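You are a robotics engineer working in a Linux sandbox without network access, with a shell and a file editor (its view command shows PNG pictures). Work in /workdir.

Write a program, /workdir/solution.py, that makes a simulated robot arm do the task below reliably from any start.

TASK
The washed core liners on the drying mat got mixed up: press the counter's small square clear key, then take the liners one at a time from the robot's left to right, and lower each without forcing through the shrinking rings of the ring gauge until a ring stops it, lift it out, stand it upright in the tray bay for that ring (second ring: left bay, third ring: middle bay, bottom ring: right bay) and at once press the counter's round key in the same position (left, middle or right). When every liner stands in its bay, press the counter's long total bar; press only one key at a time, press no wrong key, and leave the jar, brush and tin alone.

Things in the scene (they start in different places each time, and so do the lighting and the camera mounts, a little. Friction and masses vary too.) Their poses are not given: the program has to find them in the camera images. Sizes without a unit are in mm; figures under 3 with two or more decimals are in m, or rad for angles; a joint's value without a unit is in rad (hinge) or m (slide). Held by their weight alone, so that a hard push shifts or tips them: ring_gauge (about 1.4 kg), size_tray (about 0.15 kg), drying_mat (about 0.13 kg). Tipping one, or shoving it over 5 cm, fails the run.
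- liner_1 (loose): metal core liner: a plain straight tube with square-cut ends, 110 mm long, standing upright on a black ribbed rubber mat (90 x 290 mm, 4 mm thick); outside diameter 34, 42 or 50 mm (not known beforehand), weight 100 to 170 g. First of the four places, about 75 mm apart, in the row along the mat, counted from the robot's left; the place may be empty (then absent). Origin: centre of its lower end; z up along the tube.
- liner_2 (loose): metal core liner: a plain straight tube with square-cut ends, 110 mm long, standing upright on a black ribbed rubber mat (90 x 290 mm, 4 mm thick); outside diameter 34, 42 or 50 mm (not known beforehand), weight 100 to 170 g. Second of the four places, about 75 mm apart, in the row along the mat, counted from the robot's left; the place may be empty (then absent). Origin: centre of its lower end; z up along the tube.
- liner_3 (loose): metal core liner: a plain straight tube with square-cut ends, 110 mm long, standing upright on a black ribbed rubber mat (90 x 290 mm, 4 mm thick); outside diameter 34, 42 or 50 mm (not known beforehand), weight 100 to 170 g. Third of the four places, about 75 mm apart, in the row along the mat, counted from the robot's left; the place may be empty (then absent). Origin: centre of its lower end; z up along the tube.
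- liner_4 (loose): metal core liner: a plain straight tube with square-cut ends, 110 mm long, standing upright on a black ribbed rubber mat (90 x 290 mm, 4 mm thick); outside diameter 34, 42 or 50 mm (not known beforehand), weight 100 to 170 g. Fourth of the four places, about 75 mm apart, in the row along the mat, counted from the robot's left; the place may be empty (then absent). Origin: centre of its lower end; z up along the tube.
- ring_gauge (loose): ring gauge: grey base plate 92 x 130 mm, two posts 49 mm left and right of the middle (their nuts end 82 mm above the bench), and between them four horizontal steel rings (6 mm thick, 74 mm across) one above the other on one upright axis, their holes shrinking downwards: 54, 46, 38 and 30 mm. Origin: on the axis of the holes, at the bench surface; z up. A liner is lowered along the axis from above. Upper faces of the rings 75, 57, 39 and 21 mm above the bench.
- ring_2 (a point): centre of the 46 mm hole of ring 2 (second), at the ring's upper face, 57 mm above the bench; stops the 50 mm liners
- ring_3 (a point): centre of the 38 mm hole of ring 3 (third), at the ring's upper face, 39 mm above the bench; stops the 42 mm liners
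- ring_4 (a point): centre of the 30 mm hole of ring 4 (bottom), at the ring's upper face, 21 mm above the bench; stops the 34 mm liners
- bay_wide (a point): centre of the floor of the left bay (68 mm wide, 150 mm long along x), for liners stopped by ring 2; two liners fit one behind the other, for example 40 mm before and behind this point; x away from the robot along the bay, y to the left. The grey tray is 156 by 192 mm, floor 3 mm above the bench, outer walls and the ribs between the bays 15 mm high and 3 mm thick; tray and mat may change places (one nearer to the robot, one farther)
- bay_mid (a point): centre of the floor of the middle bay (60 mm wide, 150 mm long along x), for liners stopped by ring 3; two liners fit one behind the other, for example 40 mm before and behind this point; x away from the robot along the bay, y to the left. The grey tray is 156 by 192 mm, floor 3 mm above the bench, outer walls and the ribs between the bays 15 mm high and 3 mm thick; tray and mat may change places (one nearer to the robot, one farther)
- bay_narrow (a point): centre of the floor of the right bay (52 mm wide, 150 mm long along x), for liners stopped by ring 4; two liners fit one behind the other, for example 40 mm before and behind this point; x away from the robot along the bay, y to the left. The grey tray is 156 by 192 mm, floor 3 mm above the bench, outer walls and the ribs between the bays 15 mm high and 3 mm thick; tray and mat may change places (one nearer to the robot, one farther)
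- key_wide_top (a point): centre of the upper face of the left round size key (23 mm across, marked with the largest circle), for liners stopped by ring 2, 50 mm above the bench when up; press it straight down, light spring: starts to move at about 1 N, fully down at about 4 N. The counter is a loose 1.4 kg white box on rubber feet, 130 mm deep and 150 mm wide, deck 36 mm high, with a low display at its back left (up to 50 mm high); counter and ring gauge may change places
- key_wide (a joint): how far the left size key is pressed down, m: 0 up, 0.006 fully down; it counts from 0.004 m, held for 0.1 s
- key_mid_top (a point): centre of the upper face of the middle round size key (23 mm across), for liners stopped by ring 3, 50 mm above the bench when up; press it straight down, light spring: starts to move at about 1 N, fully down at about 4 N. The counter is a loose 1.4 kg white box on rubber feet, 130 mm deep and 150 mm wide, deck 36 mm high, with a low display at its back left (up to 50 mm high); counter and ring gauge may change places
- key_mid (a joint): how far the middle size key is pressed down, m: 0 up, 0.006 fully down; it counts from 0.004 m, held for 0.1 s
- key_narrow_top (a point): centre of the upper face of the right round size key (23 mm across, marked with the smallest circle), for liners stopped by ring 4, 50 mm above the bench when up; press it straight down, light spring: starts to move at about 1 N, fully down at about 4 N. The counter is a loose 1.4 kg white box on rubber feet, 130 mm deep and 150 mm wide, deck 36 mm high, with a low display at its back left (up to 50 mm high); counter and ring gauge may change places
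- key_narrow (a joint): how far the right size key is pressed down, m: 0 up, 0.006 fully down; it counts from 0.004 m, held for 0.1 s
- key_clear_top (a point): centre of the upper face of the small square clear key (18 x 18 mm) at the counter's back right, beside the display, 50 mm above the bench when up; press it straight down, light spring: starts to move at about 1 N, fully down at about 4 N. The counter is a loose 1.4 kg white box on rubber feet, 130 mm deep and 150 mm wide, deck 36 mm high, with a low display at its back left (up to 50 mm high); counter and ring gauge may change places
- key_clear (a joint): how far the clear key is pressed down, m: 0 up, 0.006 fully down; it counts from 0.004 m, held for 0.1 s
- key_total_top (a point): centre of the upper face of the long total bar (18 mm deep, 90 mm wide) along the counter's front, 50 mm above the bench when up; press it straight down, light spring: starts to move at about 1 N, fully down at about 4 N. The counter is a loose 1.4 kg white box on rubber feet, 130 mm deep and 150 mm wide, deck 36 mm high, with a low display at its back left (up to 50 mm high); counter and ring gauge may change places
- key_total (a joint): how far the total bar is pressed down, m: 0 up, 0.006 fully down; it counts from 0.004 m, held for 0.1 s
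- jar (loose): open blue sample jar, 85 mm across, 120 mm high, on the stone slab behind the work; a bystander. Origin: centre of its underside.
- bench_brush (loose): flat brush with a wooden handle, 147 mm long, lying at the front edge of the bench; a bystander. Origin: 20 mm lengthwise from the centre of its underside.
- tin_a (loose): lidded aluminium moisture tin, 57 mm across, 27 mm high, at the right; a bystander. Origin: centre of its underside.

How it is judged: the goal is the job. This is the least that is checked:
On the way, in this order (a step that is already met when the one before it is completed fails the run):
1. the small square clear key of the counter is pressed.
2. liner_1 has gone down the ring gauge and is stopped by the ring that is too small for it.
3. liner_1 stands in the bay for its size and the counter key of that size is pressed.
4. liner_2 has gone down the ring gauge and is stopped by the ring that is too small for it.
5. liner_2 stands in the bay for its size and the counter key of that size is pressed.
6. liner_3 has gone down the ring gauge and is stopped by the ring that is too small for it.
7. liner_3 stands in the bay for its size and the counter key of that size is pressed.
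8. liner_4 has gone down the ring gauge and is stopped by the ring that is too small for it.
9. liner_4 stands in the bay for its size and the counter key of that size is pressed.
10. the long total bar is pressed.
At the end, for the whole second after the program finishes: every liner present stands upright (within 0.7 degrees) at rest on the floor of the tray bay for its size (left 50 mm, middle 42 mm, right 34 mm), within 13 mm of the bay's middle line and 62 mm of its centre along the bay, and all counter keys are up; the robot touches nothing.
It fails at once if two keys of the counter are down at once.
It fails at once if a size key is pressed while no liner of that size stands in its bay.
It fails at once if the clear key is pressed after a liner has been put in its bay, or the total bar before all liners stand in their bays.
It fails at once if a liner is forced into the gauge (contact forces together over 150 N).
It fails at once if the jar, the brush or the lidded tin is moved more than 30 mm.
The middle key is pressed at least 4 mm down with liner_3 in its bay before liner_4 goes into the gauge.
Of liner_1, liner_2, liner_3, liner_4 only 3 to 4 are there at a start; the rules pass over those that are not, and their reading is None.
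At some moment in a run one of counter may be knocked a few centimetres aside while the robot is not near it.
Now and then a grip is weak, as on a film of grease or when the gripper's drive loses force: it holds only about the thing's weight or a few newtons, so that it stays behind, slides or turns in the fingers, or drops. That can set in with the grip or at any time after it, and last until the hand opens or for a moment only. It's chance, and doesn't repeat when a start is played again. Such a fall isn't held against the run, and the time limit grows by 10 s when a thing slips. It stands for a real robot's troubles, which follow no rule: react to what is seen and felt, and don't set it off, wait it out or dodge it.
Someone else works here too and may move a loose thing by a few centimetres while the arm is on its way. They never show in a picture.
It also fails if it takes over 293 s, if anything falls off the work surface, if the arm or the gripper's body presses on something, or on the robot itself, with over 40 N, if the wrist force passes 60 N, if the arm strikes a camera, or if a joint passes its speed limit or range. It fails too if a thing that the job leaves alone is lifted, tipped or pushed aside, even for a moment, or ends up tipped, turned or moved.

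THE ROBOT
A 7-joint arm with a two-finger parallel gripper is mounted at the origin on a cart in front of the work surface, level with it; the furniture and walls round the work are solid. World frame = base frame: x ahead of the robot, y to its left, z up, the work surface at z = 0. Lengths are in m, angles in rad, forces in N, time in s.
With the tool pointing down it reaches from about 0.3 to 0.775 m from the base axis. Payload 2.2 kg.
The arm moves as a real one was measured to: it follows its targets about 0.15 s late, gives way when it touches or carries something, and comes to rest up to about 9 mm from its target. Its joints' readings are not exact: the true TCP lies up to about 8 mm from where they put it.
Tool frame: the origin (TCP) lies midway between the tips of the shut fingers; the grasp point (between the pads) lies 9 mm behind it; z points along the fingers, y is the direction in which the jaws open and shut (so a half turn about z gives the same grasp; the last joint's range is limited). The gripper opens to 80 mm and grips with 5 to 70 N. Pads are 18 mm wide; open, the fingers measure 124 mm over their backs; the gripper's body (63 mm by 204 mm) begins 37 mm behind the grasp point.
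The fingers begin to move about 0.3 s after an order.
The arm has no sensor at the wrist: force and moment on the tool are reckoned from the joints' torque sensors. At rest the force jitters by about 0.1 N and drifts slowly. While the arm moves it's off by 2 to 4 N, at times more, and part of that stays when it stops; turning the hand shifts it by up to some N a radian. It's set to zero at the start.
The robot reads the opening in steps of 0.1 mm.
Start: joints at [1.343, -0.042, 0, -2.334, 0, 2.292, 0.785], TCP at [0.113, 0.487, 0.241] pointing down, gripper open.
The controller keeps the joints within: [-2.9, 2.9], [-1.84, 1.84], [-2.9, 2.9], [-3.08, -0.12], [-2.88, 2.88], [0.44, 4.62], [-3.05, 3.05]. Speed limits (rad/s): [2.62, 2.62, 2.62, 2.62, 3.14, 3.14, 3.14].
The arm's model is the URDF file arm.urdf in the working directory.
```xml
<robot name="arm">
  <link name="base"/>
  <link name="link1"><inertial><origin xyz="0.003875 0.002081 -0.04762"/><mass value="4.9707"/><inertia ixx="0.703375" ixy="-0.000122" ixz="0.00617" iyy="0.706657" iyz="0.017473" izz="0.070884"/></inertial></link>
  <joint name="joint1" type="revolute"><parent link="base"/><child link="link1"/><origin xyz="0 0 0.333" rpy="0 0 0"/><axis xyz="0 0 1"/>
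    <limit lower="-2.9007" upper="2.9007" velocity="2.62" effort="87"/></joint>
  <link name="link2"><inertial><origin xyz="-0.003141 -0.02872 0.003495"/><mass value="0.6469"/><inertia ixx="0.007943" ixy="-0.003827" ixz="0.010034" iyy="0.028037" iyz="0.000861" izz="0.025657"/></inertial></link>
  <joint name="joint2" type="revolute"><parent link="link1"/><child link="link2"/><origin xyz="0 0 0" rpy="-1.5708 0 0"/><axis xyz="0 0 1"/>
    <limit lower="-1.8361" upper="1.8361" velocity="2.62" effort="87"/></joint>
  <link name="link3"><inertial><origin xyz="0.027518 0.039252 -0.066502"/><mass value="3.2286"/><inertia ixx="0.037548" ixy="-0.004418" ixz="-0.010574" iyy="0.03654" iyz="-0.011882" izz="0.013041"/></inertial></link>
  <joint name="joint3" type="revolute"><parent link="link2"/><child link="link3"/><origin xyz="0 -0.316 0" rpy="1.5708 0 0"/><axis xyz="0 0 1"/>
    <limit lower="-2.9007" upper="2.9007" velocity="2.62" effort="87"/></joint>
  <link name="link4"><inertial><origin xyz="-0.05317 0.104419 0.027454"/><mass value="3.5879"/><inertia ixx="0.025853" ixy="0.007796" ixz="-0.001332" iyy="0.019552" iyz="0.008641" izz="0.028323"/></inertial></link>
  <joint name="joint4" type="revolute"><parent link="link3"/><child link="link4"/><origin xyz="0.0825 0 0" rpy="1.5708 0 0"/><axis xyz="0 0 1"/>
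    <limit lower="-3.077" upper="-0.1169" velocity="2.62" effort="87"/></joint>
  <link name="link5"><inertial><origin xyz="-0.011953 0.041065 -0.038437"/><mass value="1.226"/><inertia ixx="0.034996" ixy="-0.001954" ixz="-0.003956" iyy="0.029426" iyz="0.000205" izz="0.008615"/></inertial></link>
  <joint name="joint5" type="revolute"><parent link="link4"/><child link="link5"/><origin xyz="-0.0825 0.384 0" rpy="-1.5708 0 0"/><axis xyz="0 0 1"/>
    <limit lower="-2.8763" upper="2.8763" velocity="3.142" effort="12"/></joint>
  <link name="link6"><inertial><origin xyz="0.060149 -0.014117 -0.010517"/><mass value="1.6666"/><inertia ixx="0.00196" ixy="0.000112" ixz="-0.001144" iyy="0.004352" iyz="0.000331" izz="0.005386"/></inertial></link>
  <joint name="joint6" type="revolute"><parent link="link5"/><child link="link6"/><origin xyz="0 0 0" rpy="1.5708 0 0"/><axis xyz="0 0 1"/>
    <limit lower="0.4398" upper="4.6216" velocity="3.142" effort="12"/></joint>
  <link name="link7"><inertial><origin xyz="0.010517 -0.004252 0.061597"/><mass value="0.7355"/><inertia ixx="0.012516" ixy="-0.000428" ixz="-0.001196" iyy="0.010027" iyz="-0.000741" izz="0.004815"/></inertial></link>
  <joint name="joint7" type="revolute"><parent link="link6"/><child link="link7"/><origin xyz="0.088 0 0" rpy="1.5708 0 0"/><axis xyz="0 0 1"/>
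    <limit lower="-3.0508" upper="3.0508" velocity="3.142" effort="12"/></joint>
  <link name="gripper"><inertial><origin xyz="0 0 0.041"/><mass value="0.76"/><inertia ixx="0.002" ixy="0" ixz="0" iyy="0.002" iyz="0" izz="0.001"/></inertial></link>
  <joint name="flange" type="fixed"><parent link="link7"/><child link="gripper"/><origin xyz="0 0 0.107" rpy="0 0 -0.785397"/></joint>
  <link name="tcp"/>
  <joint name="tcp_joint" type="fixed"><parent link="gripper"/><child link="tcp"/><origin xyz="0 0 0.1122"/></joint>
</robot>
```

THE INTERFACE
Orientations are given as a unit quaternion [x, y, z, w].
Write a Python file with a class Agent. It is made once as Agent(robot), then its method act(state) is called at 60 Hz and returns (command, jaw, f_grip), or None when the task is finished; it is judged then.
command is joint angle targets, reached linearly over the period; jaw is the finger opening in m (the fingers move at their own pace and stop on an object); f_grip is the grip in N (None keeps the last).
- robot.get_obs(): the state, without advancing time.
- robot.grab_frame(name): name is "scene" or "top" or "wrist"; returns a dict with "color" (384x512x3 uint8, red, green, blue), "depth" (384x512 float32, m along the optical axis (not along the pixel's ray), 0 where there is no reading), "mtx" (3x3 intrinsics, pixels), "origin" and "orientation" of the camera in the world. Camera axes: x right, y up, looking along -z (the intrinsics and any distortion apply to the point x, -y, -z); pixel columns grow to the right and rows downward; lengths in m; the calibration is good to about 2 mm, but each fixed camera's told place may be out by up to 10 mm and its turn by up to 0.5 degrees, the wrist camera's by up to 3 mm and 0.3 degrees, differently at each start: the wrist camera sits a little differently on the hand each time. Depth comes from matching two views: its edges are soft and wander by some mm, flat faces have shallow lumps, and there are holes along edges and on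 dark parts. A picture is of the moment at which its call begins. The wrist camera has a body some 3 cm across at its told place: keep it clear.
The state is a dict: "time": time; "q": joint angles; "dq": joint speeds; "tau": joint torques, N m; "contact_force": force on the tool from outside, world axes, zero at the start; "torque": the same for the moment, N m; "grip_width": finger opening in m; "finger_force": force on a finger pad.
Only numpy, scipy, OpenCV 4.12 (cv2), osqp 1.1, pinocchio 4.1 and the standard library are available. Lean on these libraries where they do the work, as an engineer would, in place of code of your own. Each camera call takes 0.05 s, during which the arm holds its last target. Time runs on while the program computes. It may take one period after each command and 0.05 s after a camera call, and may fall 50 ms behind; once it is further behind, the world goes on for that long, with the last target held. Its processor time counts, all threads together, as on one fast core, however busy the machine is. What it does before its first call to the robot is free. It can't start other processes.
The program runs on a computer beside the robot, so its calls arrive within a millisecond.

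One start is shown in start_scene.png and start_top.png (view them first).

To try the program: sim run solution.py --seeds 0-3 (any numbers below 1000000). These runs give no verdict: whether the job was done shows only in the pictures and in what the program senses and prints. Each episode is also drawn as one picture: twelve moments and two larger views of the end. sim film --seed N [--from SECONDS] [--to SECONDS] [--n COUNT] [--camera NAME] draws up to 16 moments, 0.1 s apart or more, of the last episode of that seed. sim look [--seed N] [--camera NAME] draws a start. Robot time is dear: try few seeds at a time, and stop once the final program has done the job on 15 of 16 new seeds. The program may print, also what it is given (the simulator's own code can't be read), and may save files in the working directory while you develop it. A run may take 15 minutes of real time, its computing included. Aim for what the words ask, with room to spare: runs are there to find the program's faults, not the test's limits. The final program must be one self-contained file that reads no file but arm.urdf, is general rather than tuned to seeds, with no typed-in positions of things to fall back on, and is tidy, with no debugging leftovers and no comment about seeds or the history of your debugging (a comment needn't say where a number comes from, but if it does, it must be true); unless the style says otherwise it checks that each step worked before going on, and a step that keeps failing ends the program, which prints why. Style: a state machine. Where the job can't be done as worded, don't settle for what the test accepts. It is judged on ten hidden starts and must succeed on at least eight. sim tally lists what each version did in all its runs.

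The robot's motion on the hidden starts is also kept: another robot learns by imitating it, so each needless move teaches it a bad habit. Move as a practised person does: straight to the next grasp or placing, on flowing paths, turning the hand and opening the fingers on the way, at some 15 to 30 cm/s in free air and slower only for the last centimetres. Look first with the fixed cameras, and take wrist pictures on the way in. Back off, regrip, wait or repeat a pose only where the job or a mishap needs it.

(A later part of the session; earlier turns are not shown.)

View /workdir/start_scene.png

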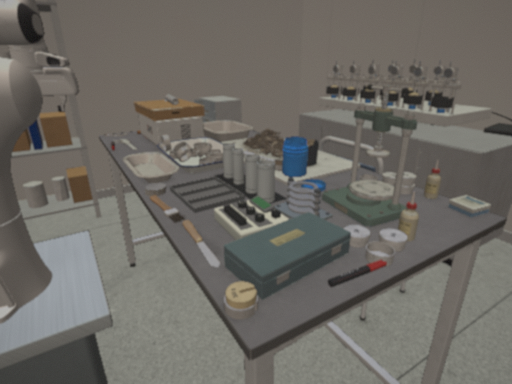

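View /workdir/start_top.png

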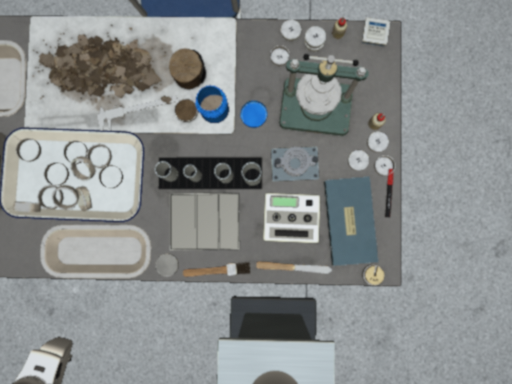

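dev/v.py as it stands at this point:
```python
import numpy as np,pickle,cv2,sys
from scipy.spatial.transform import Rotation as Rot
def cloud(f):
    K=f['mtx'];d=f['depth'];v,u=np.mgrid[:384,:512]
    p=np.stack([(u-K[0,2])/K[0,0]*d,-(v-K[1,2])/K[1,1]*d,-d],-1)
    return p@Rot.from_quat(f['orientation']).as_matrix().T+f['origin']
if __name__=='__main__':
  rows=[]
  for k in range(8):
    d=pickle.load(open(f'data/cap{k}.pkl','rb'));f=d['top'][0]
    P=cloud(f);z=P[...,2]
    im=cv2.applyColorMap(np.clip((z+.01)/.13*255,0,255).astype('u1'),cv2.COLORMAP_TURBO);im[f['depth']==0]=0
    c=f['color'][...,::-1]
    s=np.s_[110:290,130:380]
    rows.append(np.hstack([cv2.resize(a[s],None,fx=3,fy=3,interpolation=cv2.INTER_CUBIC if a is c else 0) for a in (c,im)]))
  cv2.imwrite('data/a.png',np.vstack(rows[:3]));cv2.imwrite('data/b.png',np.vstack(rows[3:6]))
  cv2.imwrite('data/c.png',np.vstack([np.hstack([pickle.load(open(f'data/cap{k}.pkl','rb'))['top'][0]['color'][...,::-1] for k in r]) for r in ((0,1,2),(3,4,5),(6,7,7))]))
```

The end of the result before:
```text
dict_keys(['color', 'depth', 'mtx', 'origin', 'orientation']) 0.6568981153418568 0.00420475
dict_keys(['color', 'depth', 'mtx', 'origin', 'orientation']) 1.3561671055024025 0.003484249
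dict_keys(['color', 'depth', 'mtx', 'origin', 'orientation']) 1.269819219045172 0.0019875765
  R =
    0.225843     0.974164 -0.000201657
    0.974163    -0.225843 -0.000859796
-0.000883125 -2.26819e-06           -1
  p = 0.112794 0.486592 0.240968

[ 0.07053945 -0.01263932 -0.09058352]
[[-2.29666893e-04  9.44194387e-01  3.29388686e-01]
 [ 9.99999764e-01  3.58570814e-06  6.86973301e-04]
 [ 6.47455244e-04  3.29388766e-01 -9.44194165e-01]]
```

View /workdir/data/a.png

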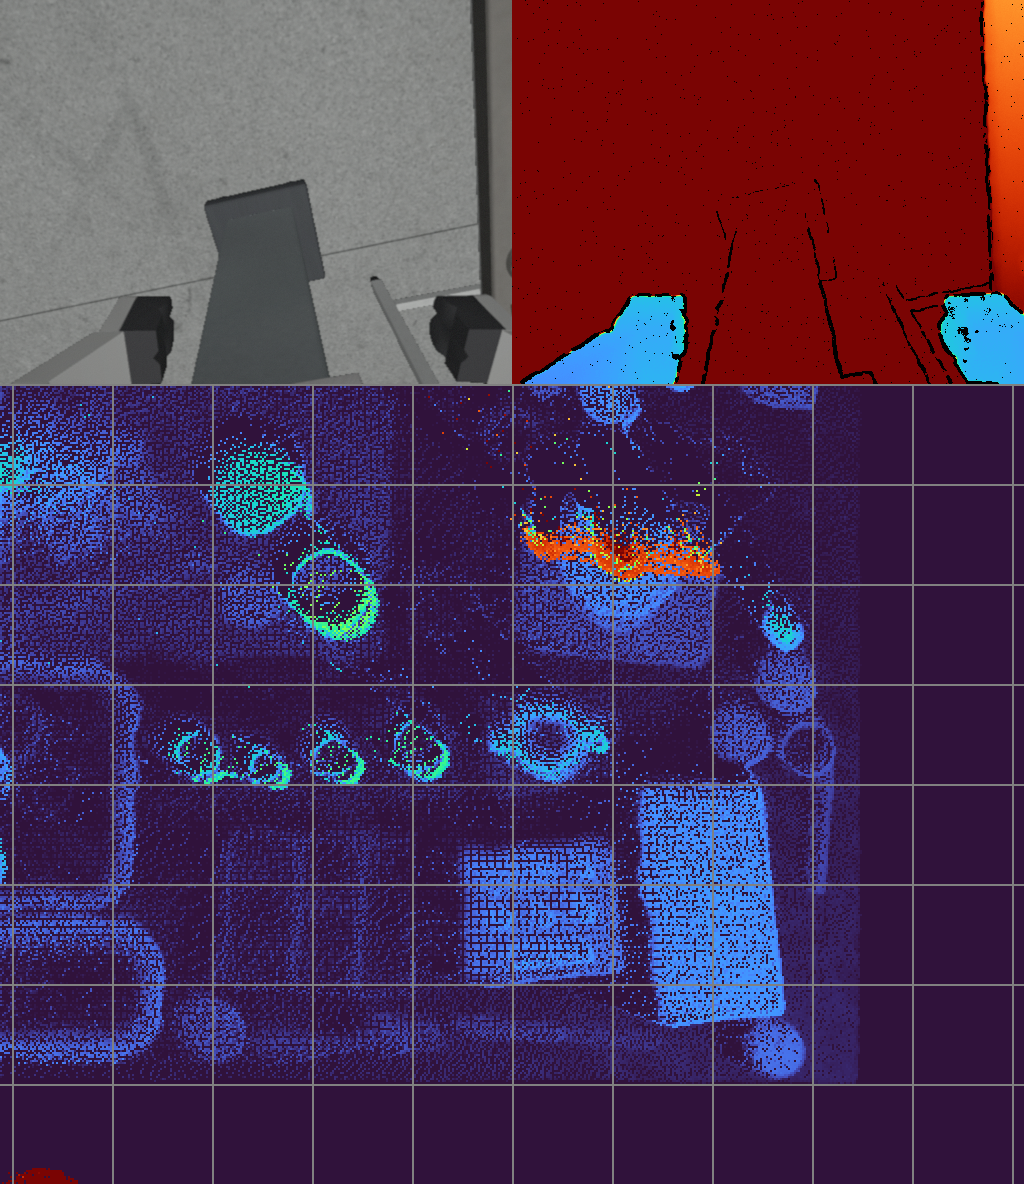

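```bash
cd /workdir; cat > dev/pos.py <<'E'
from v import *
d=pickle.load(open('data/cap0.pkl','rb'));f=d['top'][0]
def ray(u,v,z):
    K=f['mtx'];r=Rot.from_quat(f['orientation']).as_matrix()@[(u-K[0,2])/K[0,0],-(v-K[1,2])/K[1,1],-1]
    return f['origin']+r*(z-f['origin'][2])/r[2]
for n,u,v,z in [('l1',92,175,.114),('l2',172,188,.114),('l3',254,178,.114),('l4',348,167,.114),('g',499,163,.075),('kw',441,362,.05),('km',488,358,.05),('kn',536,354,.05),('kc',533,306,.05),('kt',494,406,.05),('tray',242,358,0.01)]:
    print(n,ray(130+(u-1)/3,110+(v-1)/3,z).round(4))
E
python dev/pos.py
cat > dev/probe.py <<'E'
import numpy as np, pickle, pinocchio as pin
class Agent:
    def __init__(s, robot):
        s.m=pin.buildModelFromUrdf('arm.urdf');s.d=s.m.createData();s.f=s.m.getFrameId('tcp')
        s.r=robot;s.g=s.run();s.log=[];s.fr=[];s.jaw=.08;s.fg=30
    def fk(s,q):
        pin.framesForwardKinematics(s.m,s.d,q);return s.d.oMf[s.f].copy()
    def ik(s,p,psi):
        c,n=np.cos(psi),np.sin(psi);R=np.array([[c,n,0],[n,-c,0],[0,0,-1.]]);q=s.q.copy()
        for _ in range(4):
            T=s.fk(q);J=pin.computeFrameJacobian(s.m,s.d,q,s.f,pin.LOCAL_WORLD_ALIGNED)
            e=np.r_[p-T.translation,pin.log3(R@T.rotation.T)]
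            q+=np.linalg.solve(np.vstack([J,np.eye(7)[2]]),np.r_[e,-q[2]])
        return q
    def go(s,p,psi,T,w=0.6):
        p0,a0=s.p,s.psi;p=np.array(p);n=int(T*60)
        for i in range(1,n+1):
            u=i/n;u=u**3*(10-15*u+6*u*u);s.p=p0+(p-p0)*u;s.psi=a0+(psi-a0)*u;s.q=s.ik(s.p,s.psi);yield
        for i in range(int(w*60)):yield
    def pic(s,n):
        f=s.r.grab_frame('wrist');f['st']=s.st;f['n']=n;s.fr.append(f)
    def run(s):
        s.q=s.st['q'].copy();T=s.fk(s.q);s.p=T.translation.copy();s.psi=1.343;a=-1.3
        yield from s.go([.45,.2,.27],0,2.5,0); s.pic('a')
        yield from s.go([.48,-.04,.2],a,1.5); s.pic('counter')
        s.jaw=0
        yield from s.go([.51,-.085,.11],a,1); s.pic('counter2')
        yield from s.go([.51,-.085,.2],a,1,0)
        s.jaw=.08
        yield from s.go([.64,-.03,.2],a,1); s.pic('gauge')
        yield from s.go([.48,.15,.2],a,1.2); s.pic('tray')
        yield from s.go([.62,.22,.22],a,1.2); s.pic('liners')
        yield from s.go([.632,.325,.16],a,1); s.pic('liner1')
        for k in range(3):
            yield from s.go(s.p+[.002,0,0],a,.3)
        for k in range(3):
            yield from s.go(s.p-[.002,0,0],a,.3)
        yield from s.go([.632,.325,.13],a,1); s.pic('liner1b')
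        pickle.dump((s.log,s.fr),open('data/probe.pkl','wb'))
    def act(s, st):
        s.st=st
        try: next(s.g)
        except StopIteration: return None
        s.log.append(dict(st,qc=s.q.copy(),pc=s.p.copy(),p=s.fk(st['q']).translation.copy()))
        return s.q,s.jaw,s.fg
E
```

```text
l1 [0.6276 0.3149 0.114 ]
l2 [0.6164 0.2469 0.114 ]
l3 [0.625  0.1775 0.114 ]
l4 [0.6344 0.0978 0.114 ]
g [ 0.6435 -0.0332  0.075 ]
kw [0.4702 0.0172 0.05  ]
km [ 0.4737 -0.0242  0.05  ]
kn [ 0.4772 -0.0666  0.05  ]
kc [ 0.5196 -0.0643  0.05  ]
kt [ 0.4317 -0.0292  0.05  ]
tray [0.4744 0.1965 0.01  ]
```

```bash
cd /workdir; sed -i 's/\[.51,-.085,/[.52,-.064,/g; s/.632,.325,.16/.628,.315,.17/; s/.632,.325,.13/.628,.315,.14/' dev/probe.py; sim run dev/probe.py --seeds 0; cat > dev/v3.py <<'E'
from v import *
log,fr=pickle.load(open('data/probe.pkl','rb'))
ims=[]
for f in fr:
    z=cloud(f)[...,2]
    im=cv2.applyColorMap(np.clip((z+.01)/.13*255,0,255).astype('u1'),cv2.COLORMAP_TURBO);im[f['depth']==0]=0
    ims.append(np.hstack([f['color'][...,::-1],im]))
cv2.imwrite('data/a.png',np.vstack(ims[:4]));cv2.imwrite('data/b.png',np.vstack(ims[4:8]))
np.set_printoptions(precision=1,suppress=True,linewidth=200)
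for l in log[::12]: print('%.2f'%l['time'],l['pc']*1e3,(l['p']-l['pc'])*1e3,(l['q']-l['qc'])*1e3,l['contact_force'],'%.4f'%l['grip_width'])
E
python dev/v3.py
```

View /workdir/data/a.png

View /workdir/data/b.png

```text
seed 0: ran (22.7 s)
  peaks (forces smoothed over 0.04 s; joint_speed as a share of its limit): {'wrist_N': 1.74, 'joint_speed': 0.36}
seed 0 drawn, picture: /workdir/pics/film_9_0.png
1 run
0.00 [112.8 486.6 241. ] [-0.  0. -0.] [-0.1  0.4  0.1  0.7  0.  -1.2  0. ] [0. 0. 0.] 0.0805
0.20 [114.7 485.  241.1] [-1.9  1.6 -0.2] [ 4.4  3.9  0.1  4.3  0.  -1.4 -3.2] [-0.4 -0.  -0.1] 0.0805
0.40 [124.8 476.4 242. ] [-10.1   8.9  -1.9] [ 24.6  21.7  -0.5  21.    0.   -2.2 -19.3] [-1.  -0.7  0.6] 0.0801
0.60 [146.5 457.9 243.9] [-17.7  20.3  -6.3] [ 51.6  55.4  -5.1  48.8   0.   -2.7 -45.5] [-0.9  0.5 -2.1] 0.0799
0.80 [180.3 429.2 246.8] [-24.7  30.7  -8.5] [ 82.3  76.3 -11.   65.    0.   -0.2 -67.2] [-0.6  2.  -0.8] 0.0799
1.00 [223.7 392.3 250.5] [-30.3  37.   -8.3] [111.7  73.7 -17.2  58.5   0.    6.9 -81.8] [ 0.5  1.1 -1.3] 0.0799
1.20 [273.  350.5 254.8] [-33.2  39.2  -8.1] [131.8  54.2 -22.7  34.3   0.   17.1 -90.1] [ 2.4  0.8 -1.4] 0.0799
1.40 [323.1 307.9 259.1] [-33.2  37.3  -7.5] [135.4  24.1 -25.8   3.    0.   23.3 -94.3] [ 2.4  1.2 -2. ] 0.0799
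1.60 [368.9 268.9 263. ] [-31.4  30.8  -7.8] [121.   -7.7 -26.3 -32.6   0.   33.4 -95.2] [ 3.9 -0.4 -2.3] 0.0799
1.80 [406.3 237.2 266.2] [-28.2  21.2  -3.4] [ 96.  -42.9 -26.3 -60.8   0.   39.  -89.4] [ 4.2 -4.4 -0.8] 0.0799
2.00 [432.2 215.2 268.5] [-21.4  12.3  -0.4] [ 69.  -52.3 -26.3 -65.    0.   39.9 -74.1] [ 3.6 -3.1 -2.2] 0.0799
2.20 [445.9 203.5 269.6] [-11.4   5.   -1.5] [ 44.7 -34.2 -26.3 -48.4   0.   38.4 -52.4] [ 3.6 -3.2 -1. ] 0.0799
2.40 [449.9 200.1 270. ] [-3.3 -0.1 -1.7] [ 25.9 -16.5 -23.9 -28.5  -0.   32.  -30.6] [ 3.2 -4.5 -2.4] 0.0799
2.65 [450.1 199.  269.7] [-1.1  0.3 -1.1] [ 20.5  -9.9 -19.4 -18.7   0.   26.  -18.9] [ 4.3 -5.1 -1.8] 0.0799
2.85 [452.  184.  265.3] [-2.6 13.8  3.1] [ 46.5  -3.9 -18.8   0.5   0.   11.5 -60. ] [ 3.5 -5.3 -1.5] 0.0799
3.05 [456.8 145.6 254.1] [-3.5 33.6  9.8] [  86.2    5.8  -18.8   33.3    0.   -22.1 -138.5] [ 6.6 -3.7 -1.5] 0.0799
3.25 [463.8  90.  237.9] [-7.1 44.3 13.2] [ 113.     0.1  -19.1   44.2    0.   -66.5 -206.8] [ 4.1 -6.   0.2] 0.0799
3.45 [471.   31.6 220.9] [-8.9 43.3 14.7] [ 114.7  -23.5  -21.5   24.1    0.   -75.5 -230.6] [ 2.  -7.5  0.8] 0.0799
3.65 [476.7 -13.7 207.7] [-9.2 31.3 11.6] [  88.   -35.4  -22.2    0.2    0.   -60.8 -198.9] [ 1.6 -9.1 -1.7] 0.0799
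3.85 [479.5 -36.4 201.1] [-8.4 13.   5. ] [  48.   -24.7  -22.2   -8.5    0.   -38.7 -124.5] [ -0.2 -12.    0. ] 0.0799
4.05 [480. -40. 200.] [-7.2 -0.2 -0. ] [ 20.2 -10.6 -22.1  -7.6   0.  -23.5 -49.7] [-0.7 -9.1 -1.1] 0.0799
4.25 [480. -40. 200.] [-6.   0.3  0.2] [ 17.4  -8.6 -18.   -4.8   0.  -22.7 -18.8] [ 0.9 -9.5 -0.5] 0.0799
4.45 [480. -40. 200.] [-5.9  0.8  0.3] [ 17.3  -8.6 -16.7  -4.7   0.  -22.7 -12.8] [  0.2 -10.1  -1.9] 0.0799
4.65 [480. -40. 200.] [-5.9  0.8  0.3] [ 17.2  -8.6 -16.7  -4.7   0.  -22.7 -12. ] [  0.2 -10.1  -1.7] 0.0799
4.90 [482.9 -41.7 193.6] [-8.8  2.5  6.7] [ 20.2 -29.2 -16.7 -10.2   0.  -37.9  -8.9] [  0.  -10.   -1.7] 0.0799
5.10 [493.9 -48.3 168.8] [-17.9   7.1  25.2] [ 27.7 -93.1 -16.7 -35.    0.  -74.2   2.5] [ -1.1 -10.5   0.4] 0.0738
5.30 [508.4 -57.1 136. ] [-23.6   9.   32.2] [  30.  -124.8  -16.7  -62.3    0.   -76.8   16.7] [ 0.5 -9.7 -1. ] 0.0543
5.50 [518.2 -62.9 114.1] [-18.7   6.1  19.2] [ 25.2 -82.3 -16.7 -52.1   0.  -47.7  23.4] [ -0.  -11.1  -1.9] 0.0343
5.70 [520. -64. 110.] [-9.   1.5  0.8] [ 18.9 -15.8 -16.7 -15.7   0.  -21.3  19.3] [ -0.  -12.2  -2.5] 0.0144
5.90 [520. -64. 110.] [-4.6  0.8 -1.2] [ 18.2  -2.  -16.4  -1.8   0.  -19.2  18.6] [  0.  -11.   -0.9] 0.0006
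6.10 [520. -64. 110.] [-4.1  0.9 -0.8] [ 18.2  -2.  -16.1  -0.7   0.  -19.3  18.6] [  0.1 -10.8  -1.2] 0.0004
6.30 [520. -64. 110.] [-4.1  0.9 -0.8] [ 18.2  -2.  -16.1  -0.7   0.  -19.2  18.6] [  0.3 -10.9  -1.3] 0.0004
6.55 [520.  -64.  116.4] [-4.   0.9 -7.2] [ 18.2  12.8 -16.1  -0.6   0.   -4.5  18.6] [  0.2 -10.9  -1.4] 0.0004
6.75 [520.  -64.  141.2] [  0.4   0.4 -27.7] [ 18.2  64.3 -16.1   3.7   0.   53.3  18.6] [-0.7 -9.8 -2.3] 0.0004
6.95 [520. -64. 174.] [  6.7  -0.2 -36. ] [ 18.2  85.9 -16.2   1.8   0.   96.   18.6] [ -1.1 -11.4  -1.1] 0.0004
7.15 [520.  -64.  195.9] [  6.5   0.  -20.5] [ 18.2  48.7 -16.1  -2.    0.   66.5  18.6] [ -0.6 -11.1   0.6] 0.0004
7.35 [520. -64. 200.] [ 3.2  0.5 -3.8] [ 18.2   9.2 -16.1  -3.4   0.   26.8  18.6] [  0.3 -12.   -1.2] 0.0004
7.55 [528.6 -61.6 200. ] [-6.4 -1.7 -2.5] [ 11.7 -16.  -16.  -32.4   0.   27.1  12.1] [  1.2 -11.8  -2. ] 0.0004
7.75 [561.6 -52.2 200. ] [-32.6  -8.    1.1] [ -11.5  -92.5   -8.9 -130.7   -0.    57.9  -11.1] [ -0.1 -10.9  -2.1] 0.0066
7.95 [605.3 -39.8 200. ] [-44.7 -10.8   6.3] [ -28.2 -139.9    3.8 -194.3    0.    87.7  -32.6] [ -2.  -11.3  -0.4] 0.0261
8.15 [634.5 -31.6 200. ] [-30.7  -5.7   3.9] [ -18.1 -103.7    6.  -155.8    0.    85.8  -25.6] [  0.1 -10.8  -0.4] 0.0460
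8.35 [640. -30. 200.] [-7.7 -0.5 -1. ] [ -7.5 -31.5   6.  -58.2  -0.   51.  -14.9] [ -0.  -11.9   0.3] 0.0662
8.55 [640. -30. 200.] [-1.5 -0.3 -2. ] [ -6.7  -8.8   6.  -23.5  -0.   30.1 -13.3] [ -0.4 -10.8  -0.4] 0.0795
8.75 [640. -30. 200.] [-1.5 -0.4 -1.2] [ -6.7  -8.9   6.  -20.7   0.   25.2 -13.1] [ -0.6 -11.   -0.7] 0.0799
8.95 [640. -30. 200.] [-1.6 -0.3 -1.3] [ -6.7  -8.8   6.  -20.7   0.   24.8 -13.1] [ -0.8 -10.8  -0.5] 0.0799
9.20 [632.9 -22.1 200. ] [ 5.4 -8.2 -1.3] [-18.7  11.7   6.   11.4   0.   12.9 -24.8] [ -0.7 -11.6  -0.4] 0.0799
9.40 [603.1  11.6 200. ] [ 31.8 -31.9  -4.4] [-58.4  91.9   7.1 127.3   0.  -32.4 -64.2] [  0.7 -13.1  -1.4] 0.0799
9.60 [555.8  64.7 200. ] [ 50.7 -42.2  -9.6] [-94.7 154.2  15.6 207.5  -0.  -85.3 -98.1] [  0.7 -13.3  -1.2] 0.0799
9.80 [510.4 115.8 200. ] [ 46.4 -33.1  -6.2] [ -98.3  134.9   22.1  181.9    0.   -96.2 -100.8] [  1.5 -10.8   0.1] 0.0799
10.00 [484.5 145.  200. ] [ 23.  -13.8  -4.4] [-61.1  76.2  22.7  99.9   0.  -70.3 -63.2] [ -1.8 -11.2  -1.9] 0.0799
10.20 [480. 150. 200.] [ 2.   1.7 -3.3] [-21.1  28.1  22.7  36.2   0.  -44.9 -17.8] [ -0.3 -10.6  -1.4] 0.0799
10.40 [480. 150. 200.] [-0.3  0.  -3. ] [-17.6  17.9  17.6  22.   -0.  -34.8 -11.6] [  0.5 -11.   -0.7] 0.0799
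10.60 [480. 150. 200.] [ 0.2 -1.1 -3. ] [-17.6  18.   15.3  21.8   0.  -33.6 -11.6] [  0.4 -10.1  -0.8] 0.0799
10.80 [480. 150. 200.] [ 0.3 -1.  -3. ] [-17.6  17.9  15.3  21.8   0.  -33.5 -11.6] [  0.3 -10.1  -0.9] 0.0799
11.05 [486.2 153.1 200.9] [-5.8 -4.1 -3.8] [-19.8   1.6  15.3  -2.1   0.  -25.4 -13.8] [  0.3 -10.2  -0.9] 0.0799
11.25 [512.3 166.2 204.6] [-27.9 -14.7  -4. ] [-26.  -67.   15.3 -97.   -0.   12.4 -21.3] [ -2.5 -11.8  -2.2] 0.0799
11.45 [553.6 186.8 210.5] [-42.9 -21.    1.8] [ -27.1 -137.5   15.2 -191.9    0.    75.2  -23.8] [ -0.7 -11.6  -1.2] 0.0799
11.65 [593.4 206.7 216.2] [-40.7 -19.4   1.1] [ -23.9 -141.3   15.3 -215.1   -0.   111.6  -21.5] [ -0.3 -11.3  -0.1] 0.0799
11.85 [616.1 218.  219.4] [-24.  -11.4  -0.3] [ -19.7  -92.    15.2 -150.7    0.    92.6  -17.4] [  0.7 -11.4  -1.7] 0.0799
12.05 [620. 220. 220.] [-6.2 -3.  -1.2] [-16.3 -30.7  15.2 -57.2   0.   50.  -14. ] [  0.  -11.4  -2. ] 0.0799
12.25 [620. 220. 220.] [-1.7 -1.2 -1.6] [-16.  -11.9  15.2 -26.8  -0.   30.  -13.6] [ -0.2 -10.6  -1.5] 0.0799
12.45 [620. 220. 220.] [-1.7 -1.2 -1. ] [-15.9 -11.8  15.3 -24.5   0.   25.8 -13.5] [ -0.9 -10.4  -1.2] 0.0799
12.65 [620. 220. 220.] [-1.8 -1.3 -1. ] [-16.  -11.8  15.2 -24.5   0.   25.5 -13.5] [ -0.5 -10.3  -1.1] 0.0799
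12.90 [620.6 226.8 216.4] [-2.4 -7.9  2.5] [-25.1 -24.6  15.2 -34.7   0.   22.9 -22.7] [ -0.4 -10.6  -1. ] 0.0799
13.10 [622.8 252.9 202.7] [ -6.3 -25.8  13. ] [-47.9 -66.5  15.3 -72.2   0.   15.4 -46.3] [  0.7 -11.3  -0.3] 0.0799
13.30 [625.7 287.5 184.5] [-11.6 -31.3  16.8] [ -50.5  -91.7   15.3 -103.2    0.    11.7  -52. ] [ -0.8 -13.2  -0.7] 0.0799
13.50 [627.6 310.6 172.3] [-12.6 -19.2   9.4] [-31.9 -70.2  15.3 -89.8  -0.   13.7 -35.3] [-0.9 -9.6 -0.1] 0.0799
13.70 [628. 315. 170.] [-8.3 -3.5 -0.4] [-13.7 -25.6  15.2 -43.7   0.   14.5 -15.6] [  0.  -11.7  -1.6] 0.0799
13.90 [628. 315. 170.] [-4.  -1.4 -1.1] [-12.3 -13.   13.7 -25.5   0.   14.5 -12.9] [ -0.5 -10.1  -0.4] 0.0799
14.10 [628. 315. 170.] [-3.2 -1.4 -0.2] [-12.3 -12.9  13.2 -23.6   0.   14.5 -12.9] [ -1.1 -10.1  -0.7] 0.0799
14.30 [628. 315. 170.] [-3.2 -1.4 -0.2] [-12.3 -13.   13.2 -23.6  -0.   14.5 -12.9] [ -1.1 -10.   -0.6] 0.0799
14.55 [629.7 315.  170. ] [-4.9 -1.4 -0.2] [-11.2 -17.9  13.2 -32.    0.   17.9 -11.8] [ -1.2 -10.3  -0.7] 0.0799
14.75 [630. 315. 170.] [-4.3 -1.5  0.4] [-11.  -18.   12.5 -30.8   0.   18.5 -11.6] [ -1.  -10.3  -1.4] 0.0799
14.95 [630. 315. 170.] [-3.9 -1.4  0.2] [-11.  -16.8  12.3 -29.4  -0.   18.5 -11.6] [ -0.6 -10.3  -1.4] 0.0799
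15.15 [630. 315. 170.] [-3.8 -1.4  0.2] [-11.  -16.5  12.3 -29.1  -0.   18.5 -11.6] [ -1.1 -10.4  -1.2] 0.0799
15.35 [630.6 315.  170. ] [-4.4 -1.4  0.2] [-10.6 -18.2  12.3 -31.9   0.   19.7 -11.2] [ -0.8 -10.6  -1. ] 0.0799
15.55 [632. 315. 170.] [-5.  -1.3  0.4] [ -9.8 -21.   11.9 -36.3   0.   22.5 -10.3] [ -1.2 -11.2  -1.5] 0.0799
15.75 [632. 315. 170.] [-3.7 -1.2  0.2] [ -9.8 -17.5  11.1 -31.4   0.   22.5 -10.4] [  0.7 -10.6  -1.3] 0.0799
15.95 [632. 315. 170.] [-3.5 -1.1 -0. ] [ -9.8 -16.6  11.1 -30.4   0.   22.5 -10.4] [  0.1 -10.1  -1.4] 0.0799
16.15 [632. 315. 170.] [-3.4 -1.1  0.1] [ -9.7 -16.6  11.1 -30.3  -0.   22.5 -10.4] [  0.1 -10.1  -1.5] 0.0799
16.35 [633.7 315.  170. ] [-5.1 -1.1  0.1] [ -8.7 -21.5  11.1 -38.5   0.   26.   -9.3] [ -0.4 -10.2  -1.1] 0.0799
16.55 [634. 315. 170.] [-3.8 -1.   0.3] [ -8.5 -19.3  10.2 -34.7  -0.   26.6  -9.1] [ 0.9 -9.7 -1.6] 0.0799
16.75 [634. 315. 170.] [-3.2 -0.8 -0.1] [ -8.5 -17.1  10.  -32.1   0.   26.6  -9.1] [ 0.1 -9.5 -2. ] 0.0799
16.95 [634. 315. 170.] [-3.1 -0.8 -0. ] [ -8.5 -16.9  10.  -31.7   0.   26.6  -9.1] [  0.5 -10.   -2.1] 0.0799
17.15 [633.4 315.  170. ] [-2.5 -0.8  0. ] [ -8.9 -15.2  10.  -28.7   0.   25.3  -9.5] [  0.3 -10.   -2. ] 0.0799
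17.35 [632. 315. 170.] [-1.2 -0.8 -0. ] [ -9.8 -11.1  10.  -21.8   0.   22.  -10.4] [  0.5 -10.2  -2. ] 0.0799
17.55 [632. 315. 170.] [-1.3 -0.9 -0.1] [ -9.8 -11.1  10.  -21.8   0.   21.6 -10.4] [  0.4 -10.7  -2.2] 0.0799
17.75 [632. 315. 170.] [-1.3 -0.9 -0.1] [ -9.8 -11.1  10.  -21.8   0.   21.6 -10.4] [  0.3 -10.7  -2.3] 0.0799
17.95 [632. 315. 170.] [-1.2 -0.9 -0.1] [ -9.8 -11.1  10.  -21.8   0.   21.6 -10.4] [  0.3 -10.6  -2.3] 0.0799
18.15 [630.3 315.  170. ] [ 0.5 -0.9 -0.1] [-10.9  -6.1  10.  -13.3   0.   18.  -11.4] [  0.5 -10.6  -2.2] 0.0799
18.35 [630. 315. 170.] [ 0.6 -0.9 -0.2] [-11.   -5.3  10.  -12.    0.   16.8 -11.6] [  0.3 -11.1  -2.5] 0.0799
18.55 [630. 315. 170.] [ 0.6 -0.9 -0.2] [-11.   -5.3  10.  -12.    0.   16.7 -11.6] [  0.4 -11.1  -2.3] 0.0799
18.75 [630. 315. 170.] [ 0.6 -0.9 -0.2] [-11.   -5.3  10.  -12.    0.   16.7 -11.6] [  0.3 -11.1  -2.3] 0.0799
18.95 [629.4 315.  170. ] [ 1.2 -0.9 -0.2] [-11.4  -3.6  10.   -9.1   0.   15.5 -12. ] [  0.4 -11.1  -2.3] 0.0799
19.15 [628. 315. 170.] [ 2.3 -0.7 -0.3] [-11.8   0.4  10.   -2.4   0.   12.4 -12.9] [  0.9 -11.1  -2.3] 0.0799
19.35 [628. 315. 170.] [ 1.6 -0.2 -0.8] [-10.8   0.4  10.   -3.5   0.   12.5 -12.9] [  0.2 -10.6  -2.5] 0.0799
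19.55 [628. 315. 170.] [ 1.6 -0.2 -0.8] [-10.8   0.4  10.   -3.5   0.   12.5 -12.9] [  0.4 -10.6  -2.5] 0.0799
19.75 [628. 315. 170.] [ 1.6 -0.3 -0.8] [-10.8   0.4  10.   -3.5   0.   12.4 -12.9] [  0.4 -10.6  -2.2] 0.0799
19.95 [628.  315.  167.9] [ 1.6 -0.2  1.4] [-10.8  -2.5  10.   -2.5   0.    8.5 -12.9] [  0.3 -10.6  -2. ] 0.0799
20.15 [628.  315.  159.6] [ 0.2 -0.9  7.6] [-10.8 -13.4  10.   -2.9   0.   -6.4 -12.9] [ 0.8 -9.6 -1. ] 0.0799
20.35 [628.  315.  148.7] [-2.6 -2.3 10.1] [-10.8 -19.6  10.   -3.1   0.  -25.8 -12.9] [ -0.1 -12.   -0.6] 0.0799
20.55 [628.  315.  141.4] [-4.8 -3.4  6. ] [-10.8 -13.7  10.   -1.2   0.  -36.  -12.9] [  2.1 -11.7  -1.3] 0.0799
20.75 [628. 315. 140.] [-4.7 -3.3  1.1] [-10.8  -5.6  10.   -0.8   0.  -29.2 -12.9] [  1.3 -10.4  -0.4] 0.0799
20.95 [628. 315. 140.] [-4.5 -3.2  0.6] [-10.8  -4.8  10.   -0.8  -0.  -27.4 -12.9] [  0.7 -10.3  -0.2] 0.0799
21.15 [628. 315. 140.] [-4.4 -3.2  0.7] [-10.8  -4.8  10.   -0.8  -0.  -27.2 -12.9] [  0.7 -10.4  -0.4] 0.0799
```

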